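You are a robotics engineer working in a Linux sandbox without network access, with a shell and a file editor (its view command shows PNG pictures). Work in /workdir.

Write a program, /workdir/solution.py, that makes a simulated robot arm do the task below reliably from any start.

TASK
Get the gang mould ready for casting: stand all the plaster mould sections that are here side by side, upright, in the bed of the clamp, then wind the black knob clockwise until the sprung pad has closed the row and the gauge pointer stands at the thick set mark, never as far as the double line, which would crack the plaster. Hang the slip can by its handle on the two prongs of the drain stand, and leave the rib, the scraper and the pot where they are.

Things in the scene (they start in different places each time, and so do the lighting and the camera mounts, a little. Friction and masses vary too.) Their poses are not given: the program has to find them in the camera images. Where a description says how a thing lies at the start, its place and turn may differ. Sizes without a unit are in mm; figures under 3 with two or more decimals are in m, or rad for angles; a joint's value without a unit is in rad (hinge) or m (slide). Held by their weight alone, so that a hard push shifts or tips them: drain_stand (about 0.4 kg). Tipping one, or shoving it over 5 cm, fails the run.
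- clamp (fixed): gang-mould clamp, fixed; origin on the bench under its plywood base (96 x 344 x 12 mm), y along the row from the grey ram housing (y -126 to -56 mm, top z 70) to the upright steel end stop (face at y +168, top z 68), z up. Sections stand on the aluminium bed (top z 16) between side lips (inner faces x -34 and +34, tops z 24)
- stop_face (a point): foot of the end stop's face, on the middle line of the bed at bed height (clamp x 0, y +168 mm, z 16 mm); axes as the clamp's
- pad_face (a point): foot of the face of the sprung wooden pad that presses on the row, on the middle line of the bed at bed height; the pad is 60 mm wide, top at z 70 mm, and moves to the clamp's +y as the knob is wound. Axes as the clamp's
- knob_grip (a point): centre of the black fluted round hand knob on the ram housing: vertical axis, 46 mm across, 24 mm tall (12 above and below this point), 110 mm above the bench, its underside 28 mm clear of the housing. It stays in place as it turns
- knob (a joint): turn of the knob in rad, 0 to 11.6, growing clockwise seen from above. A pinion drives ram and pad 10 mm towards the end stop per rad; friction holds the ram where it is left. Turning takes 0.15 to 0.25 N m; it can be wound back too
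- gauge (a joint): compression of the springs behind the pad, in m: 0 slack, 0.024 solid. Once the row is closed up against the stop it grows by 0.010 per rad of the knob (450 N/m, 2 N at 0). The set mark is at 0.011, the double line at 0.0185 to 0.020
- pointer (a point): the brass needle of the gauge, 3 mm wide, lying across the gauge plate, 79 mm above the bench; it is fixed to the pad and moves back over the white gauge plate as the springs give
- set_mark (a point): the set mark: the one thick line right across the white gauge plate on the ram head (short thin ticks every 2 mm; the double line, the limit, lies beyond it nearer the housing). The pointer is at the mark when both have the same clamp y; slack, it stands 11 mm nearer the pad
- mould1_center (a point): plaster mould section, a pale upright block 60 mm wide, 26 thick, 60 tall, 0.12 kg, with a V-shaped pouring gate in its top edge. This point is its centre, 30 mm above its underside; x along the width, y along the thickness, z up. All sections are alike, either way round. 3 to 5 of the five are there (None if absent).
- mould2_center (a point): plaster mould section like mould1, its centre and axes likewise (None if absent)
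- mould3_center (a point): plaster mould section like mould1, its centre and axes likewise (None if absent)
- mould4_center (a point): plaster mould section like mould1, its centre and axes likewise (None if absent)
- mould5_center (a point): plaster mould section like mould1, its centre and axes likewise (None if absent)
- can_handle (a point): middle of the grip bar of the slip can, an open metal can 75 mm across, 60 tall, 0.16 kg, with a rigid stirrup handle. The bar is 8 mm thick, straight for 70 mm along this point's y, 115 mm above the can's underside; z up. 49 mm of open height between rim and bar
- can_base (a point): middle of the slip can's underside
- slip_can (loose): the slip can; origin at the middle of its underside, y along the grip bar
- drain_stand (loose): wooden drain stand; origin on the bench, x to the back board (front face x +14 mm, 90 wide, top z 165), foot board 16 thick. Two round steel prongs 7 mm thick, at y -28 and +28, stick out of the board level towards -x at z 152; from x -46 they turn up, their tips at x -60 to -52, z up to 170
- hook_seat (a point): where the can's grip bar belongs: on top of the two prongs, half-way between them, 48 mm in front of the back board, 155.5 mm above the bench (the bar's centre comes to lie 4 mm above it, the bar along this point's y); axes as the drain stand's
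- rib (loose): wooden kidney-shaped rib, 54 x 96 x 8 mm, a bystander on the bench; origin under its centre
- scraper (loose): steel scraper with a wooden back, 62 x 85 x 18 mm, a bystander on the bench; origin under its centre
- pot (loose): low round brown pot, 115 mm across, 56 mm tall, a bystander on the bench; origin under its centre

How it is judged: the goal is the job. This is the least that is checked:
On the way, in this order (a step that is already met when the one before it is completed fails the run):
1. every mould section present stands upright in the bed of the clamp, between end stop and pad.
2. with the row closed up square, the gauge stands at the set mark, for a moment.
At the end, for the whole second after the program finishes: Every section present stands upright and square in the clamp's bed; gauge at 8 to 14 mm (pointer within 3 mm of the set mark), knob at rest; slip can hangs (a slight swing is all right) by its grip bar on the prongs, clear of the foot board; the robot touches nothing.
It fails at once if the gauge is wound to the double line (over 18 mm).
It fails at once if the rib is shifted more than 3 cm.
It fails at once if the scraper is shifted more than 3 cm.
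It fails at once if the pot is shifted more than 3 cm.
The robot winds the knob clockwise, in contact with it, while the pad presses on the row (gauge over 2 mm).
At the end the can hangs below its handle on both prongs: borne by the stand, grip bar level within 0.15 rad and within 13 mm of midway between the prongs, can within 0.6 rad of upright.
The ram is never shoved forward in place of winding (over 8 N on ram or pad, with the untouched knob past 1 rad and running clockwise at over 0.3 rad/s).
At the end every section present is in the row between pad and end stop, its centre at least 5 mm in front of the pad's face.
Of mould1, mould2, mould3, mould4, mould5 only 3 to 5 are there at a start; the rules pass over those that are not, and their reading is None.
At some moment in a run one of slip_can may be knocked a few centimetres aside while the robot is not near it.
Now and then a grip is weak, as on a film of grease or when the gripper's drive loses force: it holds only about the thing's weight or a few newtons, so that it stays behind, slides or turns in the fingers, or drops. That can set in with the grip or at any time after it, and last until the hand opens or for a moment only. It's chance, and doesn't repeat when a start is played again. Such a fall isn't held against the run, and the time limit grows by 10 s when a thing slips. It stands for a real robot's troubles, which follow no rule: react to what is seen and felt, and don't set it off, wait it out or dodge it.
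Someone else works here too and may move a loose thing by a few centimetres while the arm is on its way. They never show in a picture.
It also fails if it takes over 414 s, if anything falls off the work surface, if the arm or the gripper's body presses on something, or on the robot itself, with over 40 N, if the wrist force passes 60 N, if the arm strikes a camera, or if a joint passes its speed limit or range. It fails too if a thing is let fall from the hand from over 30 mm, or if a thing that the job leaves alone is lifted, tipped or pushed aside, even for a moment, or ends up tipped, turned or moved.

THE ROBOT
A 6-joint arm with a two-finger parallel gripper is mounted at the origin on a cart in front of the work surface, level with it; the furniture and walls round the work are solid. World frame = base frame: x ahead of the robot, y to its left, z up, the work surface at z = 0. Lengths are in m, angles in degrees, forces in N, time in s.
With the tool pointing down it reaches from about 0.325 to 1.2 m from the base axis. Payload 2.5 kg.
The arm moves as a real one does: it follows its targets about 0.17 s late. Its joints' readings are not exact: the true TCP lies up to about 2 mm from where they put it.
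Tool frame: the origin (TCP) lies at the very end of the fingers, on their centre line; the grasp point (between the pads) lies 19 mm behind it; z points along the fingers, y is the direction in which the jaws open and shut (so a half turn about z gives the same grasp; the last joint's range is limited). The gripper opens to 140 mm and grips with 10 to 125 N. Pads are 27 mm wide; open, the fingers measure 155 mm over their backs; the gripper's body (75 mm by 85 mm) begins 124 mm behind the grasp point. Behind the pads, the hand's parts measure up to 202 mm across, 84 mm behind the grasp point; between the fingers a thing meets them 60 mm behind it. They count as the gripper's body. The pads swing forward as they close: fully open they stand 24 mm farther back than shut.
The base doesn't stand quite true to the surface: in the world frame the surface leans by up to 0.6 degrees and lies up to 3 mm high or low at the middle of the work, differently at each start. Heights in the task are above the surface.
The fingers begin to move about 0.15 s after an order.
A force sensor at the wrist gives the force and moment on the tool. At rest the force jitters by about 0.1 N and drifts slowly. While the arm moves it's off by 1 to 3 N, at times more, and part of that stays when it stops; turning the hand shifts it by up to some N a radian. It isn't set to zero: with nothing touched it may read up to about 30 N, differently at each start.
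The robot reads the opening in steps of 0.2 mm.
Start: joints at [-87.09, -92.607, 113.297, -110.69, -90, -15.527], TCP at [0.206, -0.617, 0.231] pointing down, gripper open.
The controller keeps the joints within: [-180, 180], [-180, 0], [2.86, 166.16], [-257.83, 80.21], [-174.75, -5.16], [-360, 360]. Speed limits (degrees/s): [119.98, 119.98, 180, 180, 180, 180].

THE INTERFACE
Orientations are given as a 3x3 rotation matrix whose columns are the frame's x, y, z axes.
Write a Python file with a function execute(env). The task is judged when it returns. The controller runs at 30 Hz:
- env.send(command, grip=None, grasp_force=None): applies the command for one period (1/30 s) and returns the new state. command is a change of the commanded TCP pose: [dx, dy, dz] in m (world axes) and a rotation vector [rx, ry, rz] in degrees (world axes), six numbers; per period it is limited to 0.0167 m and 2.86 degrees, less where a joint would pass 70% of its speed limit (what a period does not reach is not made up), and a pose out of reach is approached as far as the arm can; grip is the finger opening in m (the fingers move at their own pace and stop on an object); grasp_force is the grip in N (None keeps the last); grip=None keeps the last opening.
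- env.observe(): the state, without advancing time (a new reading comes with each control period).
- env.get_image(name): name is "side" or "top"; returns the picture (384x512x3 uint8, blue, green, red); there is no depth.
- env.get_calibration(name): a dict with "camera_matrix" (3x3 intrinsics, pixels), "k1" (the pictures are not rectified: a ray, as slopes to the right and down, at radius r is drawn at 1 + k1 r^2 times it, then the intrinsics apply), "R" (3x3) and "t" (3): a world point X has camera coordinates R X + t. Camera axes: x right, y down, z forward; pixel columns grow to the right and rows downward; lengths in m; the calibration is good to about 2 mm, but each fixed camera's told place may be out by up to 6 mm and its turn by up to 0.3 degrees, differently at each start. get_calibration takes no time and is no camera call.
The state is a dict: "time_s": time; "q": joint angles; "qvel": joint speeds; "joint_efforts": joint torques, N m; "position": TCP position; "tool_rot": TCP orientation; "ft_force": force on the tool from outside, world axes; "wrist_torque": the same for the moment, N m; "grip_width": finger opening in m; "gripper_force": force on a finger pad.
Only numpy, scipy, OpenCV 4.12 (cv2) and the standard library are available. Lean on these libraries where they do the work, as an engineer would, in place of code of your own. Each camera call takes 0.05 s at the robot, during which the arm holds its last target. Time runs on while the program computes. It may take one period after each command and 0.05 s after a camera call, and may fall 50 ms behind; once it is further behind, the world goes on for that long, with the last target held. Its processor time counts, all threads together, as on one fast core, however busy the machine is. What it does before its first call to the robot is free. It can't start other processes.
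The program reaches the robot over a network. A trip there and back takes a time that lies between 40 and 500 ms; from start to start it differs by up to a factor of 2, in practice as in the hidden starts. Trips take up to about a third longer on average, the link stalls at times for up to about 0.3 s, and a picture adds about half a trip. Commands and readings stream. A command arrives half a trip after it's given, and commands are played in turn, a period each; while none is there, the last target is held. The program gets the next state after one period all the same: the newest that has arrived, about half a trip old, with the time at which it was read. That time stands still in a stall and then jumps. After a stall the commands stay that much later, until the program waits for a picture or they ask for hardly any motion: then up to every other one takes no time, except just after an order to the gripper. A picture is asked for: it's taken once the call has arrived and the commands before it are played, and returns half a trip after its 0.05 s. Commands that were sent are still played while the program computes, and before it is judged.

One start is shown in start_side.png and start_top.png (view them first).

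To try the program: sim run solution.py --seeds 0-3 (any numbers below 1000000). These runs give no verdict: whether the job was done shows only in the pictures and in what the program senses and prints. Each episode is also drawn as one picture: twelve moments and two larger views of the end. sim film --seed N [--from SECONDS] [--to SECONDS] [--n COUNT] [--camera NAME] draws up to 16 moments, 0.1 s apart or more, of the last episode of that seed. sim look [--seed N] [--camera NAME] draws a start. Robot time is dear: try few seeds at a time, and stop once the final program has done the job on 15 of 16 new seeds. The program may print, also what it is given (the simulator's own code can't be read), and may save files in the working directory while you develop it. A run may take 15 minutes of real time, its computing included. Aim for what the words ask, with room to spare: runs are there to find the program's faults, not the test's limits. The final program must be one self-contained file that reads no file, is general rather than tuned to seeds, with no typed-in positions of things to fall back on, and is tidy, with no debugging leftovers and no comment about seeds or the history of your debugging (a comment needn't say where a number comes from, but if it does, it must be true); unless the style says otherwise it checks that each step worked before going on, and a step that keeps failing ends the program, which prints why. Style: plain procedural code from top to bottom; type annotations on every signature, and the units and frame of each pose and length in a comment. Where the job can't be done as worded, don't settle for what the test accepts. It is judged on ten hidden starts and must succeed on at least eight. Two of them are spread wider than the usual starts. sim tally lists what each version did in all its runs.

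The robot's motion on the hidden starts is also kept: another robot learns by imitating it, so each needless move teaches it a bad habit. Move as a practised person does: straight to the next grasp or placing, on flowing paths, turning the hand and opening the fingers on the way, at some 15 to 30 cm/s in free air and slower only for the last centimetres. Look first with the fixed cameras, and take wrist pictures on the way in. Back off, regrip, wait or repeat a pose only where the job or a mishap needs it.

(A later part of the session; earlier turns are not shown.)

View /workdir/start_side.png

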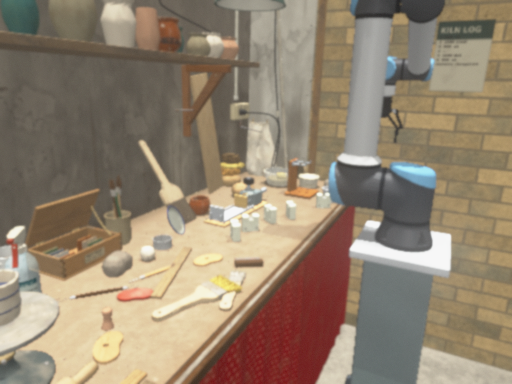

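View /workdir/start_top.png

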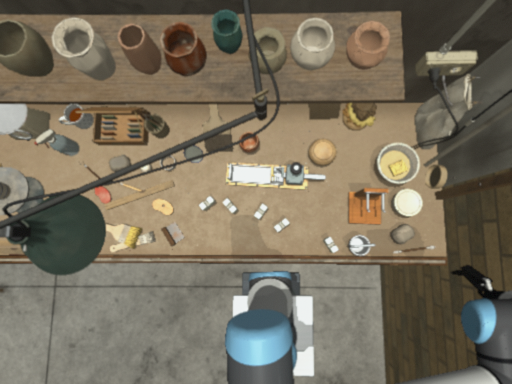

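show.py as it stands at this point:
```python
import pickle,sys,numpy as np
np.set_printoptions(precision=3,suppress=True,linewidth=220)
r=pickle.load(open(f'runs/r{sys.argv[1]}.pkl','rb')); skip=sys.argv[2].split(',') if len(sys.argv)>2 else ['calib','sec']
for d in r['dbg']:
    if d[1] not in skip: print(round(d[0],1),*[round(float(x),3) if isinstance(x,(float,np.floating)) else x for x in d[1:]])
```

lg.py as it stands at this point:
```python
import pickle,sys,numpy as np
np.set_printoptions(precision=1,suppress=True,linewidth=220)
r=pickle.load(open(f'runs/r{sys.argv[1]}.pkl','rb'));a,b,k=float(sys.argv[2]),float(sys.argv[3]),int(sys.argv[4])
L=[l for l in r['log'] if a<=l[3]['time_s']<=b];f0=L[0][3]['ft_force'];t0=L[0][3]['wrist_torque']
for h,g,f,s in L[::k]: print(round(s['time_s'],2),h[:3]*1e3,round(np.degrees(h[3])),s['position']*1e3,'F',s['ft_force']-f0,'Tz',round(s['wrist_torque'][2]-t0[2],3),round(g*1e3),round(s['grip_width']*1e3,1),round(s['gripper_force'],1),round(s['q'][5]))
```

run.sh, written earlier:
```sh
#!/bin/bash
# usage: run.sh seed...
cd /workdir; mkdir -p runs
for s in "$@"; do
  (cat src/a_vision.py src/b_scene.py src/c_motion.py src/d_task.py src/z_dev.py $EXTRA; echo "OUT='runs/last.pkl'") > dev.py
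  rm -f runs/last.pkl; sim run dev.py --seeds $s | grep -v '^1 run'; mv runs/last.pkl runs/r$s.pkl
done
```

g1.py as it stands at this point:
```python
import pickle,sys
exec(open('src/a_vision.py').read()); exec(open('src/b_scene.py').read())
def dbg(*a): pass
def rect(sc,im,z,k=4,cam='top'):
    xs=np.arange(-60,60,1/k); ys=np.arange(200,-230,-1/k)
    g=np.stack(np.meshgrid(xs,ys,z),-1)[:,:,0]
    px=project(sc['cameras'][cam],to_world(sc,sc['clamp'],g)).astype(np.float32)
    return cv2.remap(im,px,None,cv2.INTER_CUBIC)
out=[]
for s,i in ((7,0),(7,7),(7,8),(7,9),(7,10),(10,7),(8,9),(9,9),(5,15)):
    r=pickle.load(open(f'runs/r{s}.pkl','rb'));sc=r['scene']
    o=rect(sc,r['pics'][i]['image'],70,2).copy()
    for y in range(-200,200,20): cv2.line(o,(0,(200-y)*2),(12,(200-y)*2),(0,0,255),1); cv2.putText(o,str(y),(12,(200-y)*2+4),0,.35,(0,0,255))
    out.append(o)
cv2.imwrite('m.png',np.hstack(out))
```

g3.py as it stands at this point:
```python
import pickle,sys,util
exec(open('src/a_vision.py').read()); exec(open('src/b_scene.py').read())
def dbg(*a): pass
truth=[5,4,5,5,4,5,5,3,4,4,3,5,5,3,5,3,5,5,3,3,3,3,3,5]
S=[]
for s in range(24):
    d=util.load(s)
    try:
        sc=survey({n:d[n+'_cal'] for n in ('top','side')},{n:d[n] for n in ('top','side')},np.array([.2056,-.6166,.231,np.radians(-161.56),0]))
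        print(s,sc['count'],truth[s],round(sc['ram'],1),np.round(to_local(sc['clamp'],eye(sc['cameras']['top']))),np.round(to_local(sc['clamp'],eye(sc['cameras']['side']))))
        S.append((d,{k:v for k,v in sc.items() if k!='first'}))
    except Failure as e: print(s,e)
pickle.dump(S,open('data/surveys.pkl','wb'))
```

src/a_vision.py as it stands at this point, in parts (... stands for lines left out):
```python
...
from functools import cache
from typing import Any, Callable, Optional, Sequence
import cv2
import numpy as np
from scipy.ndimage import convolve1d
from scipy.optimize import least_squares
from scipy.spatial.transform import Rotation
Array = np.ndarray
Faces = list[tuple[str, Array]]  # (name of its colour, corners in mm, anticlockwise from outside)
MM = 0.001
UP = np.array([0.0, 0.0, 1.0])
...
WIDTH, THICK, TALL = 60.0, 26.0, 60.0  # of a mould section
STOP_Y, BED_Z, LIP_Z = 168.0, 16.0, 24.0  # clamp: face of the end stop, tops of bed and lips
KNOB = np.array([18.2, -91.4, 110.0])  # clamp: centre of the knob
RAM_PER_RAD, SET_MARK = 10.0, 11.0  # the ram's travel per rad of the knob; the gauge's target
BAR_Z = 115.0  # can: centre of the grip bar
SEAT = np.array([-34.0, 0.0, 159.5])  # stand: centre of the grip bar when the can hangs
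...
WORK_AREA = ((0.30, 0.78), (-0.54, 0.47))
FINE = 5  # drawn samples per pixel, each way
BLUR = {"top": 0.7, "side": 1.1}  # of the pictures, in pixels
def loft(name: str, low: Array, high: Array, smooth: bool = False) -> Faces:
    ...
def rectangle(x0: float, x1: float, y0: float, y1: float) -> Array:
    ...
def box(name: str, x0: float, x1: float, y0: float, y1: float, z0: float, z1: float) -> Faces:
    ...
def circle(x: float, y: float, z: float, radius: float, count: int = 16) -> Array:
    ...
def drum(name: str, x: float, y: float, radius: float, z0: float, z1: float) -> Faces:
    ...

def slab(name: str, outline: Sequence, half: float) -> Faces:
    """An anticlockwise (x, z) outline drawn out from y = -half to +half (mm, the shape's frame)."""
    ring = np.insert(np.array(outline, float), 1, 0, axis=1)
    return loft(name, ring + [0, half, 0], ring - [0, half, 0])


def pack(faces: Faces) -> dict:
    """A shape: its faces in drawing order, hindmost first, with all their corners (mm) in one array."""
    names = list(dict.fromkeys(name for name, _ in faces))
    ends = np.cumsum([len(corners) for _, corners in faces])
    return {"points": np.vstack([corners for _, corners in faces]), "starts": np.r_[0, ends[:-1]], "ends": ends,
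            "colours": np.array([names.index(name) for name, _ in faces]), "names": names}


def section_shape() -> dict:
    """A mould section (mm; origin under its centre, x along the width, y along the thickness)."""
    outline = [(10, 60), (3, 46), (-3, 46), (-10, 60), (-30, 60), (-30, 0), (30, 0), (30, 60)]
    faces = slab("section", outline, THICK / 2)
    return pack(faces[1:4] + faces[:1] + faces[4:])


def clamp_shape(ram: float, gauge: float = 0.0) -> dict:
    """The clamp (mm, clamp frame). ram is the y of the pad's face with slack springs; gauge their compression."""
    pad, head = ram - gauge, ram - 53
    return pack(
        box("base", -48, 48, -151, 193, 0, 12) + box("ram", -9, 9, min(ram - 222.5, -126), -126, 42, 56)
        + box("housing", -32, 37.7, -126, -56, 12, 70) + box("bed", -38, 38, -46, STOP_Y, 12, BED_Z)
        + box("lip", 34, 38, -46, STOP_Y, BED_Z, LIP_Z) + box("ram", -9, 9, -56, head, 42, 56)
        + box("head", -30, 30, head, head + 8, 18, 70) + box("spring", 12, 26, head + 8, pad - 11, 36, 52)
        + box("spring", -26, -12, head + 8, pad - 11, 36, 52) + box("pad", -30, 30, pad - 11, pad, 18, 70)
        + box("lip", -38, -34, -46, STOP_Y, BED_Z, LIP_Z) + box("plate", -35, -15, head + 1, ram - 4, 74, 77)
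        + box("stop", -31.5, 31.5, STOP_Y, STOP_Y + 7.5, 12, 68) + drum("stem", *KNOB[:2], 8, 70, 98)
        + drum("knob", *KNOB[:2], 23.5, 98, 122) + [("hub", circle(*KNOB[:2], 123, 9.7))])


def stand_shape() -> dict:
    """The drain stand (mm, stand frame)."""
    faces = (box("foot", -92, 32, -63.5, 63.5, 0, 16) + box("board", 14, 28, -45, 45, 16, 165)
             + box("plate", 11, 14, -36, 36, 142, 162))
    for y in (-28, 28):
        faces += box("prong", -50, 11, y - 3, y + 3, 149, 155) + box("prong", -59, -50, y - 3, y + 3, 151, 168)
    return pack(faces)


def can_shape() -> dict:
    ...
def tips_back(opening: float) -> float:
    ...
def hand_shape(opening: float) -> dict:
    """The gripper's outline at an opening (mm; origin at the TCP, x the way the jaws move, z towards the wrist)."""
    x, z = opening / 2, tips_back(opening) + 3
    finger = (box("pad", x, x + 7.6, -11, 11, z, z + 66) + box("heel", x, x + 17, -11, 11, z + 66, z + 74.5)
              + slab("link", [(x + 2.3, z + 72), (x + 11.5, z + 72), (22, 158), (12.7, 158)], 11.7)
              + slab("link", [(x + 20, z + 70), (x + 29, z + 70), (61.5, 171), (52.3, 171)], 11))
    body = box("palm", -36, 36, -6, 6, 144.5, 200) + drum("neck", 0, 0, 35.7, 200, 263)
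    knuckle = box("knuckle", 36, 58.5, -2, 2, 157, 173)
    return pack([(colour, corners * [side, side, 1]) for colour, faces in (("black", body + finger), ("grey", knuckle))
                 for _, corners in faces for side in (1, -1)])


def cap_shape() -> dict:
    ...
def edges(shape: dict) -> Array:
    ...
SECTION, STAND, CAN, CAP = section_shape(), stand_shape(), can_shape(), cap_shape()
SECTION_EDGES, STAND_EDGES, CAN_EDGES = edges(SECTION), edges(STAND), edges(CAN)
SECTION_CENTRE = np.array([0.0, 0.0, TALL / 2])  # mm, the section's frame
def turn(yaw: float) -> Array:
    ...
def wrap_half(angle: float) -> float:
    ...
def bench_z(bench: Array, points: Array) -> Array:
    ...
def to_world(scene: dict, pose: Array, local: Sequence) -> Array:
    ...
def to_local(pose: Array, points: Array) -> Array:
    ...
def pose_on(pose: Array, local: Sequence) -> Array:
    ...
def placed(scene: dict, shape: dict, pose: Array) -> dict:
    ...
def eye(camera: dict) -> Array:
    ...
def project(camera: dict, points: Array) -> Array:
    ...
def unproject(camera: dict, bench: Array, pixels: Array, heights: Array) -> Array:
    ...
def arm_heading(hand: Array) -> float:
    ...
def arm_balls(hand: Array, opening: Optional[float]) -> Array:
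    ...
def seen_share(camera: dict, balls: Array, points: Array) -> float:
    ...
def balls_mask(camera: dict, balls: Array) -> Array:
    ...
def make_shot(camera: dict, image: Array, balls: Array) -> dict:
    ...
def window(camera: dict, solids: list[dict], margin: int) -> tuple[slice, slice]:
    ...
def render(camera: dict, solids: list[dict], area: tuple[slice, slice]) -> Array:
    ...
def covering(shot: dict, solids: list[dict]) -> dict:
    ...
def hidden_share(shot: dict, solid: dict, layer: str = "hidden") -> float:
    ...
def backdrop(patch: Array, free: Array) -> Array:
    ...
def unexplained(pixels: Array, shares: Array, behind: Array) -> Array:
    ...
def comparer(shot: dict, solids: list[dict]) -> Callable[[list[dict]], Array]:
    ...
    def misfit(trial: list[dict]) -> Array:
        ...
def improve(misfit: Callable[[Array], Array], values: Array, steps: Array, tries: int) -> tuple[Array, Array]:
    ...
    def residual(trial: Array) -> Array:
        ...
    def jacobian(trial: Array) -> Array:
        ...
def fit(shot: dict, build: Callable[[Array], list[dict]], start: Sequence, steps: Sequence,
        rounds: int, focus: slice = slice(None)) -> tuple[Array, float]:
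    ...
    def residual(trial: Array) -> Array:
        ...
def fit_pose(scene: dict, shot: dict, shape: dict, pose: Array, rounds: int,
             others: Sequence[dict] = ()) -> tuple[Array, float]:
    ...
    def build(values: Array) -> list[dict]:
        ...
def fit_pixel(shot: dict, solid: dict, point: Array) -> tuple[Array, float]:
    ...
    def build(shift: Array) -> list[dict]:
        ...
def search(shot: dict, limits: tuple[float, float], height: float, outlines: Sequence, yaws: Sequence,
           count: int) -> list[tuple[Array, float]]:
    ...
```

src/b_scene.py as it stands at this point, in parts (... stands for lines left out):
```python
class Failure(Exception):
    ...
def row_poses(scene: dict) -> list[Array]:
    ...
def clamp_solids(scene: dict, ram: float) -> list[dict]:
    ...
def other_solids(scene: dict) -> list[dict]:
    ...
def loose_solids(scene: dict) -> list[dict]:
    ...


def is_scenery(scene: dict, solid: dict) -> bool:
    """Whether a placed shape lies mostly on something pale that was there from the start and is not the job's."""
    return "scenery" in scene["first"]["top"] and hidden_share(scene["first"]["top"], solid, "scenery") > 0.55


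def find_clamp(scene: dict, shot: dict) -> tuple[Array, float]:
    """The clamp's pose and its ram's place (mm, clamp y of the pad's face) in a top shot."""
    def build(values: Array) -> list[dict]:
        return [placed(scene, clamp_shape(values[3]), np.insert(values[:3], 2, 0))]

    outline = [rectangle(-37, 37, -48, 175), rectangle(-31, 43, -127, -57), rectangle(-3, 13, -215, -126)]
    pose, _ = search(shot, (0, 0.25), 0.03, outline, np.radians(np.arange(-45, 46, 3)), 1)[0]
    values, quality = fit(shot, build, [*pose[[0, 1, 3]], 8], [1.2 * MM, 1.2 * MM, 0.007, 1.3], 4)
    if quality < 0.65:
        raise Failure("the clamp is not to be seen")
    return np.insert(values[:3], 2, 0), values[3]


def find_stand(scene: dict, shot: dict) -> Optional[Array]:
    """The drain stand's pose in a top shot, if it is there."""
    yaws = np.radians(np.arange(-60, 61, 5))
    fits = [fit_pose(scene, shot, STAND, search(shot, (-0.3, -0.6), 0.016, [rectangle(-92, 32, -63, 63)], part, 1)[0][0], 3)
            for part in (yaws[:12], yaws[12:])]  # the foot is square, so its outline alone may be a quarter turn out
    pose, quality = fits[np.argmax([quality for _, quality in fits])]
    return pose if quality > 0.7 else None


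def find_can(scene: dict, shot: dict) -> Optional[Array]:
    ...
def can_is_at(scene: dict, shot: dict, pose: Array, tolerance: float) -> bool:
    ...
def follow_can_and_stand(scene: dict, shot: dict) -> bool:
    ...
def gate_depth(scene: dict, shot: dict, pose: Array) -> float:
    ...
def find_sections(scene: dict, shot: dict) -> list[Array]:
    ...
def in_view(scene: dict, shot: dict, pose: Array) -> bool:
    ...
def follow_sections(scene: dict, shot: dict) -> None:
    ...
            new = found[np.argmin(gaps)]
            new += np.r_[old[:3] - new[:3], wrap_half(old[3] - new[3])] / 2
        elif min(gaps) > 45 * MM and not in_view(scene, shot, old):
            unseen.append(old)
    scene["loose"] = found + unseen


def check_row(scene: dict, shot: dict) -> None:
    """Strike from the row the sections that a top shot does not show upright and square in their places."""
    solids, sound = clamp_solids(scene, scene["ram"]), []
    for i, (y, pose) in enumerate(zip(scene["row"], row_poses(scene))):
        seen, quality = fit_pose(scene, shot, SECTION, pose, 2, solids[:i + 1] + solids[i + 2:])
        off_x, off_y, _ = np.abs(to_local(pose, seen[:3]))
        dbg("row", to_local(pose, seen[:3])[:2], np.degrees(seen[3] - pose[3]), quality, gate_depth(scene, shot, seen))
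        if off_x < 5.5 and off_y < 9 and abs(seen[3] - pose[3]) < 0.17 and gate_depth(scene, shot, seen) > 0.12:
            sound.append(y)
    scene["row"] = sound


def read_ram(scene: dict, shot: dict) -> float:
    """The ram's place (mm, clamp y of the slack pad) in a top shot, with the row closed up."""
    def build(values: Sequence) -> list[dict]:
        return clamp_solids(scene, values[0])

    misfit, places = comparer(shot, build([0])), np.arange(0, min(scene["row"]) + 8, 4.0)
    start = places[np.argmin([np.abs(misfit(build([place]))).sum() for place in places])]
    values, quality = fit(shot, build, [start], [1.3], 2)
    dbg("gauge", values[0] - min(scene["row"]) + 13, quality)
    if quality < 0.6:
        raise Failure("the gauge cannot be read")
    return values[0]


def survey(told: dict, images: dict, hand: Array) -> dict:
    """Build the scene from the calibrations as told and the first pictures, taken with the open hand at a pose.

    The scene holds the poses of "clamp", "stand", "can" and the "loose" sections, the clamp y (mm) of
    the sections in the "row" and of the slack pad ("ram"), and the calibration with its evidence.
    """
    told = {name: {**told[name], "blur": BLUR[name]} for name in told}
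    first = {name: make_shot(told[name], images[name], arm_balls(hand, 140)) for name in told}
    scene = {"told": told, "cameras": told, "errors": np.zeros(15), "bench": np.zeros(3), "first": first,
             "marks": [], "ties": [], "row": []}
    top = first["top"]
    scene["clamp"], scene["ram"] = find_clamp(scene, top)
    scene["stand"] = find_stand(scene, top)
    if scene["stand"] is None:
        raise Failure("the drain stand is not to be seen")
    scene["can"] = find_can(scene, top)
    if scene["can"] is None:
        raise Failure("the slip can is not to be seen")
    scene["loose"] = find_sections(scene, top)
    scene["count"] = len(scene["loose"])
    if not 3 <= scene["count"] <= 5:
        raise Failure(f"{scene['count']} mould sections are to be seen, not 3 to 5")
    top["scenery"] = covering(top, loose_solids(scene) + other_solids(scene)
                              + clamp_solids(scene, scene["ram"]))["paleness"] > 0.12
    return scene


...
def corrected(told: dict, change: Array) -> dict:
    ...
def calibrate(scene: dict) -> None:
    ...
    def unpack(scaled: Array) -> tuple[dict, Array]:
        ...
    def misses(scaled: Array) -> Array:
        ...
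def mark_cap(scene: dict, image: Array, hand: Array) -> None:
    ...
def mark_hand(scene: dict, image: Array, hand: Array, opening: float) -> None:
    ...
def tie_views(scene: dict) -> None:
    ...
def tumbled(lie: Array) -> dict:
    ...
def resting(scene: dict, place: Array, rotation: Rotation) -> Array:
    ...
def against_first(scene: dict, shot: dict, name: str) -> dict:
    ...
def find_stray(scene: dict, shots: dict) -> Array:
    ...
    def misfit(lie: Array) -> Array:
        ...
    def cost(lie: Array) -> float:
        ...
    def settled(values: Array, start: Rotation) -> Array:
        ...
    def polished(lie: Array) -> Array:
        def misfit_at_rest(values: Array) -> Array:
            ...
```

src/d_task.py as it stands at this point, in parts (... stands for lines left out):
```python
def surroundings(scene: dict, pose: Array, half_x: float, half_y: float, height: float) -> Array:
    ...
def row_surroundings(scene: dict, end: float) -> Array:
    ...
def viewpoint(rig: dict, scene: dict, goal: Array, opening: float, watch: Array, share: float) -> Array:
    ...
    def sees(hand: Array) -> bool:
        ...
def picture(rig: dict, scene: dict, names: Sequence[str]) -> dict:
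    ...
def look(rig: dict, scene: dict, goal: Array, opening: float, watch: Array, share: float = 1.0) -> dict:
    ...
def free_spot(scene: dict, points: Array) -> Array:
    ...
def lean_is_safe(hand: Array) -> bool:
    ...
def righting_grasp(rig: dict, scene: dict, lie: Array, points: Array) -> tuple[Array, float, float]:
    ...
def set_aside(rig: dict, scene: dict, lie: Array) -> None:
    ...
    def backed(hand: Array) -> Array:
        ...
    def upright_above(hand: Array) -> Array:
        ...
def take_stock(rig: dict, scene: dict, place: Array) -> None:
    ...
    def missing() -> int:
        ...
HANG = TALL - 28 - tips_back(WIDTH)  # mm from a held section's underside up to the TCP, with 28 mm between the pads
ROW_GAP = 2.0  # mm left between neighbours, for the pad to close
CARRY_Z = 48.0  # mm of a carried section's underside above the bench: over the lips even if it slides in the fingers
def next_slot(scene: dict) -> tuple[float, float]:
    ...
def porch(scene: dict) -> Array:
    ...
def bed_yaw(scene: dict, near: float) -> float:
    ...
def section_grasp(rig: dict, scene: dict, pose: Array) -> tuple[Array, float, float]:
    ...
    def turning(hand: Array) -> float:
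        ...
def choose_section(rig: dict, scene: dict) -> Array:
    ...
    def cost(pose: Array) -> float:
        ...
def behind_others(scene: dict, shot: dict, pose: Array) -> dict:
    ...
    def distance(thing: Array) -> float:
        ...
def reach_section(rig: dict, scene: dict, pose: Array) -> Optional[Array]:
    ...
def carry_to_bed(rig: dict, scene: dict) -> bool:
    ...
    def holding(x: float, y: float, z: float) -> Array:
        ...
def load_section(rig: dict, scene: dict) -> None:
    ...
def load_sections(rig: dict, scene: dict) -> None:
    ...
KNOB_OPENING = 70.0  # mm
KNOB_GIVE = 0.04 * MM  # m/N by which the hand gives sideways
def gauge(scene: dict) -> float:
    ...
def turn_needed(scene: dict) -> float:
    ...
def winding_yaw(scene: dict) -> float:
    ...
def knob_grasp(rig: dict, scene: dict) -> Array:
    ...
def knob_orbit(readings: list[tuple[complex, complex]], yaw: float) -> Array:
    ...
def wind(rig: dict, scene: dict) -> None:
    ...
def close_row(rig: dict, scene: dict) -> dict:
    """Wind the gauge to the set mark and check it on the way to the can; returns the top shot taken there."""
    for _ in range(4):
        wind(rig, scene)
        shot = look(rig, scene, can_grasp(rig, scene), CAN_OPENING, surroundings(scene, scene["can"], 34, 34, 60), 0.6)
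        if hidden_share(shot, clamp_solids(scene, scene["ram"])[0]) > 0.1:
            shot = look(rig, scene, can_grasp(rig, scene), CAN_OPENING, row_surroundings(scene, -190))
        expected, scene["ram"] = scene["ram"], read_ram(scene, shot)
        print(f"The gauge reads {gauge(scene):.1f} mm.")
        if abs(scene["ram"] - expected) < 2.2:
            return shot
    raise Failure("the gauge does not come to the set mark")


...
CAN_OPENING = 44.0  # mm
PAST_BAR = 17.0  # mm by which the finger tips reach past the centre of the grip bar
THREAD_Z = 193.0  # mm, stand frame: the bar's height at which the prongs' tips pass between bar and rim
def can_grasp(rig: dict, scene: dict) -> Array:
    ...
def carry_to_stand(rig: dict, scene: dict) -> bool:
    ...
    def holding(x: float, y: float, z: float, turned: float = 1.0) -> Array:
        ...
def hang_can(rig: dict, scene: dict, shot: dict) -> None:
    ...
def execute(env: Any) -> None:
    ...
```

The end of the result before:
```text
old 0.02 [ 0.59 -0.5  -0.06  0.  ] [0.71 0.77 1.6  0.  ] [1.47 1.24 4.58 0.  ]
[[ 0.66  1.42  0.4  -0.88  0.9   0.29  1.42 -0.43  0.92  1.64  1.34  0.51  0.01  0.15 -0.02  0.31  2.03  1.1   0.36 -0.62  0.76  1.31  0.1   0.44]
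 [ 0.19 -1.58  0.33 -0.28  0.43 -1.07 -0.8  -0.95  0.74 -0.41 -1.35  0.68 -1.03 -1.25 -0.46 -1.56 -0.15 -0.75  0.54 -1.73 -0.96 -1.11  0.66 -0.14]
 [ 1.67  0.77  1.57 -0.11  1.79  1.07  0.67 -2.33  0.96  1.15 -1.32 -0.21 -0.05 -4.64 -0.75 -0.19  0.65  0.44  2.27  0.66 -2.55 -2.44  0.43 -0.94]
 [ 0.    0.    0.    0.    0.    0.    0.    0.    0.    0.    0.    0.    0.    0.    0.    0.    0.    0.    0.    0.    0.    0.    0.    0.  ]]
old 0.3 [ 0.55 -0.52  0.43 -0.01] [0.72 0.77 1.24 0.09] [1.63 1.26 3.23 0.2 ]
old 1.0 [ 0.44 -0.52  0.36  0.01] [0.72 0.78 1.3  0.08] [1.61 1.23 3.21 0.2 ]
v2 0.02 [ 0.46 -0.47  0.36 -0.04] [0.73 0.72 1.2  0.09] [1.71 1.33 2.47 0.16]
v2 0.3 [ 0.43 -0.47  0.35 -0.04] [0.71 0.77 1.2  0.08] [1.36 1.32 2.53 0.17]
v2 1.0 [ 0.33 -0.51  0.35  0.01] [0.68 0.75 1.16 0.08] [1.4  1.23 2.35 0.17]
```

```bash
cd /workdir && export OMP_NUM_THREADS=1 OPENBLAS_NUM_THREADS=1; cat > g11.py <<'E'
exec(open('g10.py').read().split('ref=[]')[0])
clamp_shape=v2
for RIDGE in (.02,.3,1.):
  print(RIDGE)
  for s in (3,5,7,8,9,10):
    r=pickle.load(open(f'runs/r{s}.pkl','rb'));sc=r['scene']
    tw=[d[0] for d in r['dbg'] if d[1]=='wound']
    # start reading with this model against the old one
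    first=make_shot(sc['cameras']['top'],r['pics'][0]['image'],arm_balls(H0,140))
    sc['row']=[];old0=r['pics'][2]['scene']['ram']
    def read(shot,lo,hi):
        m=comparer(shot,clamp_solids(sc,old0 if not sc['row'] else 0)[:1]); gs=np.arange(lo,hi,.5)
        c=np.array([np.sqrt(144+m(clamp_solids(sc,g))**2).sum() for g in gs]); c-=c.min()
        return [(float(gs[i]),int(c[i])) for i in range(1,len(gs)-1) if c[i]<=c[max(i-3,0):i+4].min() and c[i]<1500]
    d0=read(first,-4,20)
    out=[]
    for p in r['pics']:
        if p['t']>tw[0] and p['name']=='top' and (s==7 or not out):
            sc['row']=list(STOP_Y - THICK * (np.arange(sc["count"]) + 0.5))
            shot=make_shot(sc['cameras']['top'],p['image'],arm_balls(p['hand'],p['opening']))
            g0=168-26*sc['count']
            out.append([(a-g0,b) for a,b in read(shot,g0-10,g0+22)])
    print(s,'start',[(round(float(a-old0+11),1),b) for a,b in d0],'wound',out)
E
python3 g11.py
```

```text
0.02
3 start [(10.3, 0)] wound [[(11.5, 0)]]
5 start [(11.6, 0)] wound [[(12.5, 0)]]
7 start [(8.3, 0)] wound [[(9.0, 0)], [(13.5, 0)], [(9.5, 0)], [(15.0, 0)]]
8 start [(10.2, 0)] wound [[(11.5, 0)]]
9 start [(10.2, 0)] wound [[(12.0, 0)]]
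10 start [(10.6, 0)] wound [[(11.5, 0)]]
0.3
3 start [(10.3, 0)] wound [[(11.5, 0)]]
5 start [(11.6, 0)] wound [[(12.5, 0)]]
7 start [(8.3, 0)] wound [[(9.0, 0)], [(13.5, 0)], [(9.5, 0)], [(15.0, 0)]]
8 start [(10.2, 0)] wound [[(11.5, 0)]]
9 start [(10.2, 0)] wound [[(12.0, 0)]]
10 start [(10.6, 0)] wound [[(11.5, 0)]]
1.0
3 start [(10.3, 0)] wound [[(11.5, 0)]]
5 start [(11.6, 0)] wound [[(12.5, 0)]]
7 start [(8.3, 0)] wound [[(9.0, 0)], [(13.5, 0)], [(9.5, 0)], [(15.0, 0)]]
8 start [(10.2, 0)] wound [[(11.5, 0)]]
9 start [(10.2, 0)] wound [[(12.0, 0)]]
10 start [(10.6, 0)] wound [[(11.5, 0)]]
```

```bash
cd /workdir && export OMP_NUM_THREADS=1 OPENBLAS_NUM_THREADS=1; python3 - <<'E'
import re
p='src/a_vision.py';s=open(p).read()
a=s.index('def clamp_shape');b=s.index('def stand_shape')
s=s[:a]+'''def clamp_shape(ram: float, gauge: float = 0.0) -> dict:
    """The clamp (mm, clamp frame). ram is the y of the pad's face with slack springs; gauge their compression."""
    pad, head = ram - gauge, ram - 53.5
    return pack(
        box("base", -48, 48, -151, 193, 0, 12) + box("ram", -9, 9, min(ram - 223, -126), -126, 42, 56)
        + box("housing", -32, 37.7, -126, -56, 12, 70) + plain("white", box("bed", -38, 38, -46, STOP_Y, 12, BED_Z))
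        + box("lip", 34, 38, -46, STOP_Y, BED_Z, LIP_Z) + box("ram", -9, 9, -56, head, 42, 56)
        + plain("grey", box("head", -30, 30, head, head + 8, 18, 70) + box("spring", 12, 26, head + 8, pad - 22, 36, 52))
        + plain("wood", box("pad", -30, 30, pad - 12, pad, 18, 70)) + box("lip", -38, -34, -46, STOP_Y, BED_Z, LIP_Z)
        + plain("white", box("gauge plate", -35, -15, head + 1, ram - 4, 74, 77))
        + box("stop", -31.5, 31.5, STOP_Y, STOP_Y + 7.5, 12, 68)
        + plain("black", drum("stem", *KNOB[:2], 8, 70, 98) + drum("knob", *KNOB[:2], 23.5, 98, 122))
        + [("hub", circle(*KNOB[:2], 123, 9.7))])


'''+s[b:]
s=s.replace('''def pack(faces''','''def plain(colour: str, faces: Faces) -> Faces:
    """Faces all in one colour. Slivers with colours of their own would latch on to any detail of a picture."""
    return [(colour, corners) for _, corners in faces]


def pack(faces''')
s=s.replace('''    return pack([(colour, corners * [side, side, 1]) for colour, faces in (("black", body + finger), ("grey", knuckle))
                 for _, corners in faces for side in (1, -1)])''','''    return pack([(colour, corners * [side, side, 1]) for side in (1, -1)
                 for colour, corners in plain("black", body + finger) + plain("grey", knuckle)])''') if False else s
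open(p,'w').write(s)
p='src/b_scene.py';s=open(p).read()
a=s.index('def find_clamp');b=s.index('def find_stand')
s=s[:a]+'''def find_clamp(scene: dict, shot: dict) -> Array:
    """The clamp's pose in a top shot."""
    def build(values: Array) -> list[dict]:
        return [placed(scene, clamp_shape(values[3]), np.insert(values[:3], 2, 0))]

    outline = [rectangle(-37, 37, -48, 175), rectangle(-31, 43, -127, -57), rectangle(-3, 13, -215, -126)]
    pose, _ = search(shot, (0, 0.25), 0.03, outline, np.radians(np.arange(-45, 46, 3)), 1)[0]
    values, quality = fit(shot, build, [*pose[[0, 1, 3]], 8], [1.2 * MM, 1.2 * MM, 0.007, 1.3], 4)
    dbg("clamp", values, quality)
    if quality < 0.6:
        raise Failure("the clamp is not to be seen")
    return np.insert(values[:3], 2, 0)


def read_ram(scene: dict, shot: dict, farthest: float) -> float:
    """The ram's place (mm, clamp y of the slack pad) in a top shot, which is short of a farthest place (mm)."""
    def cost(place: float) -> float:
        return float(np.sqrt(144 + misfit(clamp_solids(scene, place)) ** 2).sum())

    misfit = comparer(shot, clamp_solids(scene, 0))
    places = min(np.arange(0, farthest, 4.0), key=cost) + np.linspace(-4, 4, 13)
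    costs = np.array([cost(place) for place in places])
    return float(np.average(places, weights=np.exp((costs.min() - costs) / 100)))


'''+s[b:]
a=s.index('def read_ram',s.index('def check_row'));b=s.index('def survey')
s=s[:a]+s[b:]
s=s.replace('''    scene["clamp"], scene["ram"] = find_clamp(scene, top)
''','''    scene["clamp"] = find_clamp(scene, top)
    scene["ram"] = read_ram(scene, top, 40)
''')
open(p,'w').write(s)
p='src/d_task.py';s=open(p).read()
s=s.replace('read_ram(scene, shot)','read_ram(scene, shot, scene["ram"] + 12)')
open(p,'w').write(s)
E
cat > g12.py <<'E'
import pickle,sys,util,time
exec(open('src/a_vision.py').read()); exec(open('src/b_scene.py').read())
def dbg(*a): pass
H0=np.array([.2056,-.6166,.231,np.radians(-161.56),0])
for s in map(int,sys.argv[1:]):
    r=pickle.load(open(f'runs/r{s}.pkl','rb'));sc=r['scene']
    tw=[d[0] for d in r['dbg'] if d[1]=='wound']
    if not tw: continue
    first=make_shot(sc['cameras']['top'],r['pics'][0]['image'],arm_balls(H0,140))
    sc['row']=[];old0=r['pics'][2]['scene']['ram']
    st=read_ram(sc,first,40)-old0+11
    p=[p for p in r['pics'] if p['t']>tw[0] and p['name']=='top'][0]
    sc['row']=list(STOP_Y - THICK * (np.arange(sc["count"]) + 0.5));g0=168-26*sc['count']
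    shot=make_shot(sc['cameras']['top'],p['image'],arm_balls(p['hand'],p['opening']))
    t=time.process_time();w=read_ram(sc,shot,g0+23)-g0;t=time.process_time()-t
    # the pad alone, wound and slack
    def pad(shot,y0):
        g=np.stack(np.meshgrid(np.arange(0,24.),np.arange(-14,14,.25)+y0-6,70),-1)[:,:,0]
        c=cv2.remap(shot['raw'],project(shot['camera'],to_world(sc,sc['clamp'],g)).astype(np.float32),None,cv2.INTER_CUBIC).mean(1)
        o=c[:,2]-c[:,0];o=np.clip(o-.5*o.max()-.5*np.percentile(o,20),0,None);return o@g[:,0,1]/o.sum()
    print(s,sc['count'],'start %.1f wound %.1f diff %.1f  by pad %.1f  cpu %.2f'%(st,w,w-st,(g0+11-old0)-(pad(shot,g0)-pad(first,old0)),t))
E
python3 g12.py 3 5 7 8 9 10; python3 g3.py | cut -c1-14 | paste -sd'|'
```

```text
3 5 start 10.7 wound 12.0 diff 1.3  by pad 11.0  cpu 0.11
5 5 start 12.3 wound 12.8 diff 0.6  by pad 11.6  cpu 0.12
7 3 start 8.4 wound 9.5 diff 1.1  by pad 8.5  cpu 0.11
8 4 start 10.9 wound 12.3 diff 1.4  by pad 11.6  cpu 0.11
9 4 start 10.4 wound 12.1 diff 1.7  by pad 11.2  cpu 0.10
10 3 start 11.3 wound 11.9 diff 0.6  by pad 10.2  cpu 0.10
0 5 5 11.3 [-2|1 4 4 6.4 [-20|2 5 5 7.8 [-23|3 5 5 2.2 [-23|4 4 4 8.6 [-23|5 5 5 3.5 [-25|6 5 5 8.9 [-21|7 3 3 4.8 [-19|8 4 4 11.1 [-2|9 4 4 7.2 [-24|10 3 3 9.8 [-2|11 5 5 4.5 [-2|12 5 5 5.7 [-2|13 3 3 1.9 [-1|14 5 5 10.7 [-|15 3 3 10.4 [-|16 5 5 8.6 [-2|17 5 5 3.9 [-2|18 3 3 14.3 [-|19 3 3 5.3 [-2|20 3 3 7.3 [-2|21 3 3 11.9 [-|22 3 3 7.4 [-2|23 5 5 8.6 [-1
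```

```bash
cd /workdir && export OMP_NUM_THREADS=1 OPENBLAS_NUM_THREADS=1; sed -i 's/ram - gauge, ram - 53.5/ram - gauge, ram - 52.3/' src/a_vision.py; python3 g12.py 3 5 7 8 9 10; ./run.sh 7 13; python3 show.py 7 | tail -22; python3 g12.py 7 13
```

```text
3 5 start 10.4 wound 11.2 diff 0.8  by pad 11.0  cpu 0.11
5 5 start 11.7 wound 11.9 diff 0.2  by pad 11.6  cpu 0.11
7 3 start 8.1 wound 8.6 diff 0.5  by pad 8.5  cpu 0.10
8 4 start 10.6 wound 11.8 diff 1.3  by pad 11.6  cpu 0.09
9 4 start 9.9 wound 11.4 diff 1.5  by pad 11.2  cpu 0.09
10 3 start 11.4 wound 10.6 diff -0.8  by pad 10.2  cpu 0.10
seed 7: ran (50.05 s, 1.52 s of it while the program computed)
  peaks (forces smoothed over 0.04 s; joint_speed as a share of its limit): {'wrist_N': 17.43, 'joint_speed': 0.54}; upsets: ['slip_can knocked at 10.9 s']
  printed:
    The gauge reads 10.6 mm.
    Done: 3 sections are clamped and the can hangs on the stand.
seed 7 drawn, picture: /workdir/pics/film_51_7.png
seed 13: ran (54.73 s, 1.57 s of it while the program computed)
  peaks (forces smoothed over 0.04 s; joint_speed as a share of its limit): {'wrist_N': 12.73, 'joint_speed': 0.58}; upsets: ['mould1 was moved 32 mm at 10.1 s']
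  printed:
    The gauge reads 12.5 mm.
    Done: 3 sections are clamped and the can hangs on the stand.
seed 13 drawn, picture: /workdir/pics/film_52_13.png
13.2 check [ 0.332 -0.333] 0.948
13.2 grasp [ 0.399  0.275  0.03  -2.765  0.   ] 84.0 70.911
15.5 carry 0.078
20.5 hand [-0.195  0.146] 0.885
20.5 check [-0.05  -0.467] 0.953
20.5 grasp [ 0.466  0.032  0.029 -1.117  0.   ] 84.0 23.944
22.7 carry 0.078
27.8 cap [-0.023  0.412] 0.99
27.8 row [ 0.426 -1.9  ] -0.306 0.903 0.331
27.8 row [0.521 3.418] 0.306 0.926 0.299
27.8 row [ 0.177 -0.029] 1.087 0.943 0.315
27.8 stand False
27.8 can [ 0.297 -0.287  0.    -0.17 ] 0.693 0.885
27.8 canmove [ -54.038   17.19     0.    -177.214]
30.4 knob 45.342 [-5.548 -6.675  7.028] 9.598 [0.587 0.001 0.09  1.707 0.   ]
38.5 wound [-1.74 -0.97]
41.3 cap [ 0.269 -0.183] 0.988
41.3 stand [0.219 0.02  0.    0.134]
41.3 can [ 0.301 -0.279  0.     0.753] 0.705 0.692
41.3 canat [-0.131 -1.647 -0.009] 0.751 221 0.973
47.8 cap [-0.454  0.022] 0.978
47.8 canat [1.07  1.39  0.006] 0.951 174 0.931
7 3 start 10.6 wound 10.6 diff -0.0  by pad 11.1  cpu 0.13
13 3 start 11.4 wound 12.5 diff 1.1  by pad 11.3  cpu 0.09
```

```bash
cd /workdir && python3 show.py 10 | grep -E "knob|wound|cap|hand|tie"; python3 lg.py 10 31.8 34.2 2; python3 show.py 13
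```

View /workdir/pics/film_52_13.png

```text
5.0 cap [-0.229  0.31 ] 0.982
5.0 hand [-0.95   1.305] 0.941
5.0 tie 40 [ 0.065 -0.069] 0.934
5.0 tie 40 [ 0.298 -0.06 ] 0.929
5.0 tie 50 [0.001 0.124] 0.975
5.0 tie 40 [ 0.204 -0.152] 0.956
5.0 tie 70 [-0.133  0.215] 0.972
13.6 hand [-0.222 -0.041] 0.881
21.9 hand [-0.214  0.633] 0.918
29.3 cap [-0.096  0.201] 0.983
32.0 knob 45.342 [-14.913 -22.199  14.374] 9.16 [ 0.623 -0.036  0.09   1.228  0.   ]
39.8 wound [ 0.828 -3.251]
42.4 cap [-0.39  -0.006] 0.98
49.4 cap [-0.312  0.048] 0.984
31.81 [623.1 -35.9  90.2] 70 [623.  -35.9  91.1] F [0. 0. 0.] Tz 0.0 0 69.2 0.0 -180
31.88 [623.1 -35.9  90.2] 70 [623.  -35.9  90.6] F [0.  0.3 0. ] Tz 0.01 0 53.8 0.0 -180
31.89 [623.1 -35.9  90.2] 70 [623.1 -36.   90.6] F [ -8.  -13.9  13.9] Tz -0.06 0 49.9 8.9 -180
32.0 [623.1 -35.9  90.2] 70 [623.1 -37.9  91. ] F [-14.5 -21.6  14.5] Tz -0.182 0 45.3 13.7 -180
32.08 [623.1 -35.9  90.2] 70 [623.1 -37.9  91. ] F [-14.8 -21.2  15.1] Tz -0.181 0 45.3 13.6 -180
32.14 [622.8 -36.3  90.2] 70 [623.1 -37.9  91. ] F [-15.  -21.   15.2] Tz -0.185 0 45.3 13.6 -180
32.22 [622.6 -36.7  90.2] 70 [623.  -37.9  91. ] F [-14.9 -21.1  15.2] Tz -0.188 0 45.3 13.6 -180
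32.28 [622.5 -37.1  90.2] 70 [623.  -37.9  91. ] F [-15.1 -21.   15.3] Tz -0.182 0 45.3 13.6 -180
32.35 [622.5 -37.5  90.2] 70 [623.1 -37.9  91. ] F [-15.1 -20.9  15.3] Tz -0.187 0 45.3 13.6 -180
32.39 [622.5 -37.9  90.2] 69 [623.  -37.9  91. ] F [-15.  -21.   15.3] Tz -0.191 0 45.3 13.6 -180
32.46 [622.4 -38.3  90.2] 68 [623.1 -37.9  91. ] F [-14.9 -21.   15.3] Tz -0.189 0 45.3 13.6 -180
32.52 [622.4 -38.5  90.2] 66 [623.1 -37.9  91. ] F [-15.1 -20.9  15.3] Tz -0.191 0 45.3 13.6 -180
32.57 [622.3 -38.6  90.2] 64 [623.1 -37.9  91. ] F [-15.  -21.   15.3] Tz -0.18 0 45.3 13.6 -180
32.63 [622.3 -38.7  90.2] 61 [623.1 -37.9  91. ] F [-14.8 -20.6  15.1] Tz -0.19 0 45.3 13.6 -180
32.68 [622.2 -38.7  90.2] 58 [623. -38.  91.] F [-13.5 -19.7  14.5] Tz -0.174 0 45.3 13.6 -180
32.81 [622.1 -38.7  90.2] 54 [622.9 -38.2  91. ] F [-10.  -14.9  12.9] Tz -0.125 0 45.3 13.7 -180
32.88 [622.1 -38.6  90.2] 49 [622.8 -38.2  90.9] F [ -8.7 -11.6  12.8] Tz -0.051 0 45.3 13.7 -180
32.94 [622.  -38.6  90.2] 44 [622.9 -38.4  91. ] F [-7.9 -8.5 13.4] Tz 0.112 0 45.3 13.7 -180
33.01 [621.9 -38.5  90.2] 39 [622.8 -38.5  91. ] F [-7.6 -4.8 13.7] Tz 0.124 0 45.3 13.8 -179
33.07 [621.8 -38.4  90.2] 34 [622.8 -38.6  91. ] F [-7.5 -1.8 14.1] Tz 0.12 0 45.3 13.8 -178
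33.13 [621.7 -38.3  90.2] 29 [622.8 -38.6  90.9] F [-7.6  0.4 14.9] Tz 0.139 0 45.3 13.9 -178
33.21 [621.7 -38.2  90.2] 24 [622.8 -38.7  91. ] F [-6.4  2.4 14.8] Tz 0.157 0 45.3 13.9 -176
33.27 [621.8 -38.   90.2] 18 [622.8 -38.7  91. ] F [-5.6  3.7 14.5] Tz 0.188 0 45.3 13.9 -174
33.33 [622.  -37.8  90.2] 13 [622.8 -38.6  91. ] F [-4.9  5.3 14. ] Tz 0.198 0 45.3 13.9 -172
33.38 [622.4 -37.7  90.2] 8 [622.8 -38.6  91. ] F [-3.8  5.4 13.6] Tz 0.214 0 45.3 13.9 -169
33.45 [622.8 -37.5  90.2] 3 [622.8 -38.5  91. ] F [-1.1  5.6 12.3] Tz 0.233 0 45.3 13.8 -166
33.55 [623.2 -37.5  90.2] -2 [622.8 -38.4  91. ] F [1.  5.8 9.9] Tz 0.264 0 45.3 14.0 -159
33.62 [623.6 -37.5  90.2] -8 [622.8 -38.3  91. ] F [3.  6.3 9.2] Tz 0.285 0 45.3 14.1 -155
33.66 [624.  -37.6  90.2] -13 [622.8 -38.3  91. ] F [4.  6.7 8.3] Tz 0.299 0 45.3 14.2 -152
33.73 [624.3 -37.7  90.2] -18 [622.9 -38.2  91. ] F [7.5 7.1 5. ] Tz 0.306 0 45.3 14.5 -147
33.79 [624.5 -37.7  90.2] -23 [622.9 -38.1  91.1] F [9.1 6.1 3. ] Tz 0.317 0 45.3 14.5 -141
33.87 [624.7 -37.8  90.2] -28 [623.  -37.9  91. ] F [12.1  5.6  0.5] Tz 0.324 0 45.3 14.7 -136
33.93 [624.9 -37.9  90.2] -34 [623.1 -37.8  91.1] F [12.2  5.6  0.2] Tz 0.326 0 45.3 14.9 -130
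34.0 [625.1 -38.   90.2] -39 [623.3 -37.8  91. ] F [10.8  4.4  1.7] Tz 0.309 0 45.3 15.0 -125
34.07 [625.3 -38.   90.2] -44 [623.5 -37.7  91. ] F [8.8 2.4 3.2] Tz 0.291 0 45.3 15.1 -120
34.13 [625.4 -38.1  90.2] -49 [623.7 -37.6  91. ] F [6.1 1.8 5.6] Tz 0.271 0 45.3 15.2 -115
0 clamp [ 0.565  0.181 -0.099  2.15 ] 0.93
0 can [ 0.414 -0.321  0.     2.094] 0.916 0.87
4.6 cap [-0.767 -0.639] 0.989
4.6 hand [0.411 0.023] 0.937
4.6 tie 40 [ 0.702 -0.081] 0.911
4.6 tie 50 [ 0.608 -0.02 ] 0.933
4.6 tie 40 [ 0.379 -0.252] 0.941
4.6 tie 40 [0.699 0.085] 0.956
4.6 tie 70 [-0.017  0.697] 0.977
4.6 check [ 0.439 -0.164] 0.936
4.6 grasp [ 0.426 -0.129  0.028 -3.842  0.   ] 84.0 40.729
7.8 carry 0.167
13.8 hand [-0.106 -0.032] 0.934
13.8 check [-1.194 -0.553] 0.695
15.6 cap [0.004 0.135] 0.985
15.6 grasp [ 0.435  0.232  0.03  -3.374  0.   ] 84.0 28.303
18.2 carry 0.078
23.7 hand [-0.039  0.259] 0.928
23.7 check [ 0.165 -0.594] 0.955
23.7 grasp [ 0.429 -0.035  0.029 -0.657  0.   ] 84.0 40.247
26.1 carry 0.078
31.9 cap [-0.115 -0.12 ] 0.991
31.9 row [ 1.171 -1.024] 2.629 0.826 0.26
31.9 row [ 0.387 -0.357] 1.172 0.83 0.308
31.9 row [0. 0.] 0.0 0.937 0.298
31.9 stand [ 0.027 -0.075  0.    -0.05 ]
31.9 can [ 0.411 -0.323  0.     2.074] 0.916 0.873
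31.9 canmove [ 0.064  0.001  0.    -1.154]
34.4 knob 45.113 [-4.884 -1.095  7.462] 9.942 [0.571 0.085 0.09  2.192 0.   ]
42.7 wound [-0.435 -0.357]
45.8 cap [0.016 0.184] 0.987
45.8 stand [0.095 0.2   0.    0.075]
45.8 can [ 0.413 -0.321  0.     2.356] 0.811 0.808
45.8 canat [ 0.    -0.    -0.001] 0.789 235 1.0
52.4 cap [-0.104  0.036] 0.987
52.4 canat [ 1.261 -0.812 -0.008] 0.94 250 0.984
```

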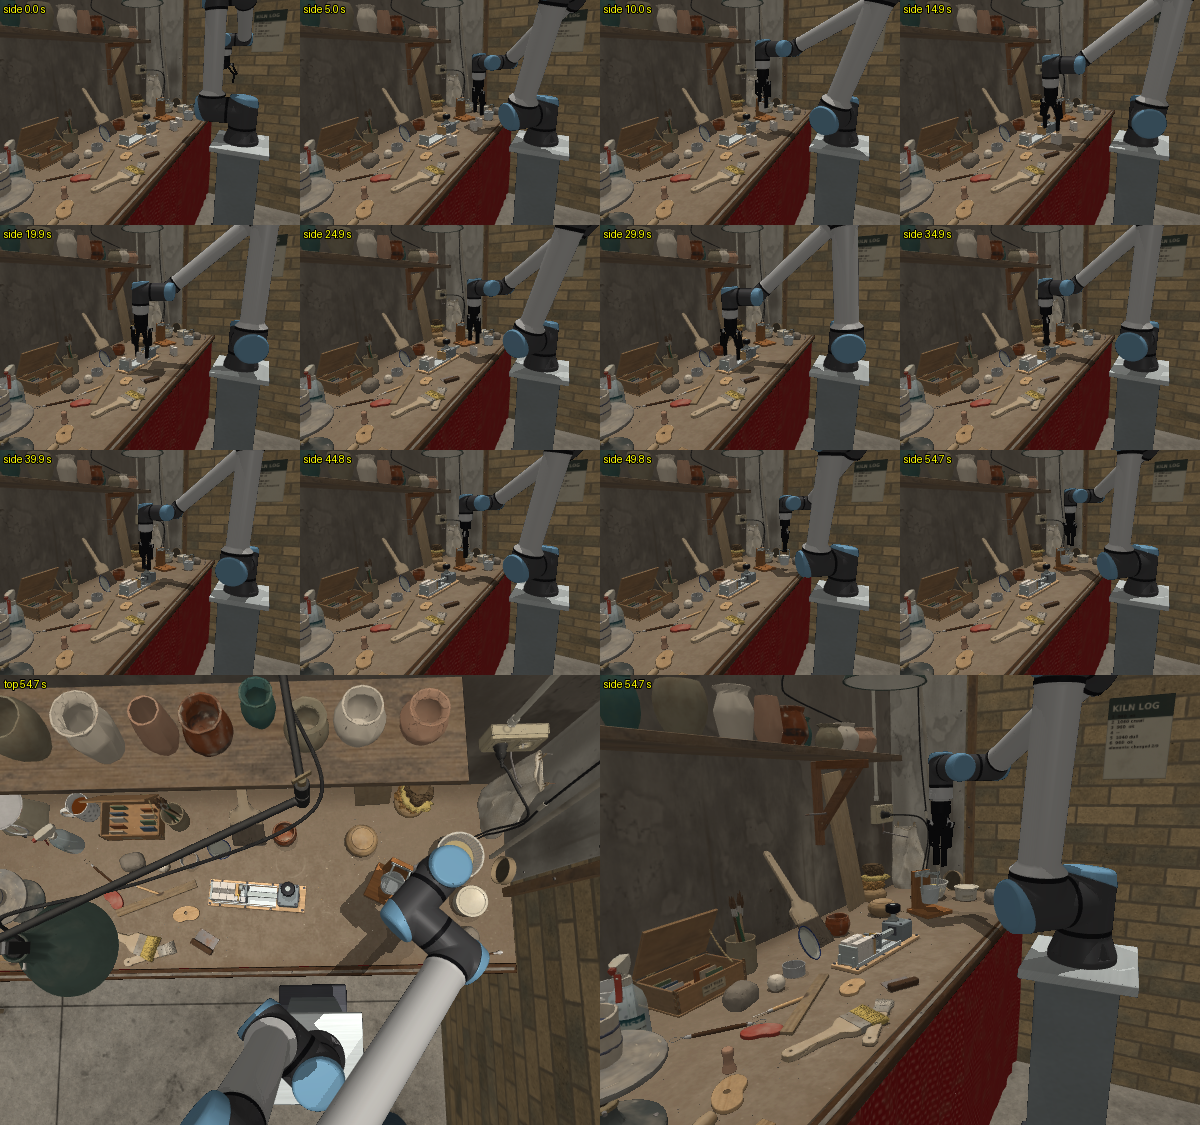

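```bash
cd /workdir && export OMP_NUM_THREADS=1 OPENBLAS_NUM_THREADS=1; cat > g13.py <<'E'
import pickle,sys,util,time
for f in 'a_vision b_scene c_motion d_task'.split(): exec(open(f'src/{f}.py').read())
def dbg(*a): pass
np.set_printoptions(precision=2,suppress=True,linewidth=220)
H0=np.array([.2056,-.6166,.231,np.radians(-161.56),0])
rng=np.random.default_rng(0)
for s in map(int,sys.argv[1:]):
    r=pickle.load(open(f'runs/r{s}.pkl','rb'))
    for k,p in enumerate(r['pics'][2:],2):
        if p['name']!='side': continue
        sc=p['scene'];cam=r['pics'][k+1]['scene']['cameras']
        if k==3:
            sc=r['pics'][k+1]['scene']; 
            continue
        sc['cameras']=cam
        pose=min(sc['loose'],key=lambda q:np.linalg.norm(q[:2]-p['hand'][:2]))
        shot=behind_others(sc,make_shot(cam['side'],p['image'],arm_balls(p['hand'],p['opening'])),pose)
        def chk(q):
            c=to_world(sc,q,SECTION_CENTRE);px,ql=fit_pixel(shot,placed(sc,SECTION,q),c);return np.linalg.norm(px-project(cam['side'],c)),ql
        d=pose[:2]-eye(cam['side'])[:2];a0=np.arctan2(d[1],d[0]);res=[]
        for dist in (.012,.016,.024,.032):
            for a in np.r_[np.arange(-30,31,10),180+np.arange(-30,31,10)]:
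                e,q=chk(pose+np.r_[dist*np.cos(a0+np.radians(a)),dist*np.sin(a0+np.radians(a)),0,0])
                if e<1.1 and q>.75: res.append((int(dist*1e3),int(a),round(float(e),1),round(q,2)))
        print(s,k,'true',np.array(chk(pose)),'hidden %.2f'%hidden_share(shot,placed(sc,SECTION,pose)),res)
E
python3 g13.py 7 8 9 10 13 5
```

```text
7 4 true [0.57 0.95] hidden 0.00 [(12, -10, 0.9, 0.95), (12, 0, 1.0, 0.95)]
7 5 true [0.39 0.95] hidden 0.04 [(12, -10, 0.7, 0.95), (12, 0, 0.5, 0.95), (12, 10, 0.7, 0.95), (16, -10, 1.1, 0.95), (16, 0, 0.9, 0.95), (16, 10, 1.0, 0.95), (24, -30, 0.5, 0.86)]
8 5 true [1.04 0.83] hidden 0.00 [(12, 0, 0.5, 0.82), (12, 10, 0.0, 0.82), (12, 20, 0.4, 0.83), (16, 0, 0.6, 0.82), (16, 10, 0.5, 0.82), (16, 20, 0.8, 0.82), (24, 0, 0.7, 0.81), (24, 10, 1.1, 0.82), (32, 210, 0.8, 0.89)]
8 6 true [0.51 0.88] hidden 0.00 [(12, -20, 0.9, 0.88), (12, -10, 0.8, 0.89), (12, 0, 0.6, 0.88), (16, -10, 0.8, 0.88), (16, 0, 0.9, 0.88), (32, -30, 0.0, 0.83), (32, 150, 0.9, 0.77)]
8 7 true [0.7  0.95] hidden 0.00 [(12, -20, 0.9, 0.95), (12, -10, 0.5, 0.95), (12, 0, 0.0, 0.95), (12, 10, 0.5, 0.95), (12, 20, 1.0, 0.95), (16, -10, 0.8, 0.95), (16, 0, 0.4, 0.95), (16, 10, 0.8, 0.95)]
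9 4 true [5.19 0.86] hidden 0.23 [(24, 160, 1.0, 0.76), (32, 160, 0.2, 0.76), (32, 170, 1.1, 0.76)]
9 6 true [0.07 0.92] hidden 0.00 []
9 7 true [0.26 0.97] hidden 0.06 []
10 4 true [0.3  0.91] hidden 0.00 [(12, -10, 0.7, 0.91), (12, 0, 0.7, 0.92), (12, 10, 0.7, 0.91), (16, 0, 0.9, 0.91), (16, 10, 1.0, 0.9)]
10 5 true [0.29 0.94] hidden 0.00 [(12, -20, 1.0, 0.94), (12, -10, 0.7, 0.94), (12, 0, 0.7, 0.95), (12, 10, 0.9, 0.94), (12, 180, 1.1, 0.94), (12, 190, 1.1, 0.94), (16, -10, 0.9, 0.95), (16, 0, 0.9, 0.95), (32, -30, 1.0, 0.87)]
13 4 true [1.4 0.7] hidden 0.00 [(24, 30, 0.9, 0.75), (32, 20, 0.6, 0.75), (32, 30, 0.0, 0.76)]
13 6 true [0.62 0.96] hidden 0.00 [(12, -20, 0.8, 0.95), (12, -10, 0.0, 0.95), (12, 0, 0.2, 0.96), (12, 10, 0.6, 0.96), (16, -20, 1.1, 0.95), (16, -10, 0.4, 0.95), (16, 0, 0.3, 0.96), (16, 10, 0.9, 0.96), (24, -10, 1.0, 0.95), (24, 0, 0.5, 0.95), (32, 0, 0.9, 0.95), (32, 30, 0.0, 0.93)]
5 4 true [0.27 0.93] hidden 0.01 [(12, -10, 0.9, 0.93), (12, 0, 0.9, 0.93), (24, 30, 0.1, 0.8), (32, 20, 0.8, 0.8), (32, 30, 0.4, 0.83), (32, 210, 0.9, 0.83)]
5 5 true [0.46 0.94] hidden 0.00 [(12, -10, 1.0, 0.94)]
5 6 true [0.15 0.93] hidden 0.00 [(12, 180, 0.9, 0.93), (12, 190, 1.1, 0.93)]
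5 7 true [0.29 0.95] hidden 0.00 [(12, 160, 1.1, 0.95), (12, 170, 0.6, 0.95), (12, 180, 0.4, 0.94), (12, 190, 0.9, 0.95), (16, 170, 0.6, 0.94), (16, 180, 0.8, 0.95)]
Traceback (most recent call last):
  File "/workdir/g13.py", line 16, in <module>
    pose=min(sc['loose'],key=lambda q:np.linalg.norm(q[:2]-p['hand'][:2]))
ValueError: min() iterable argument is empty
```

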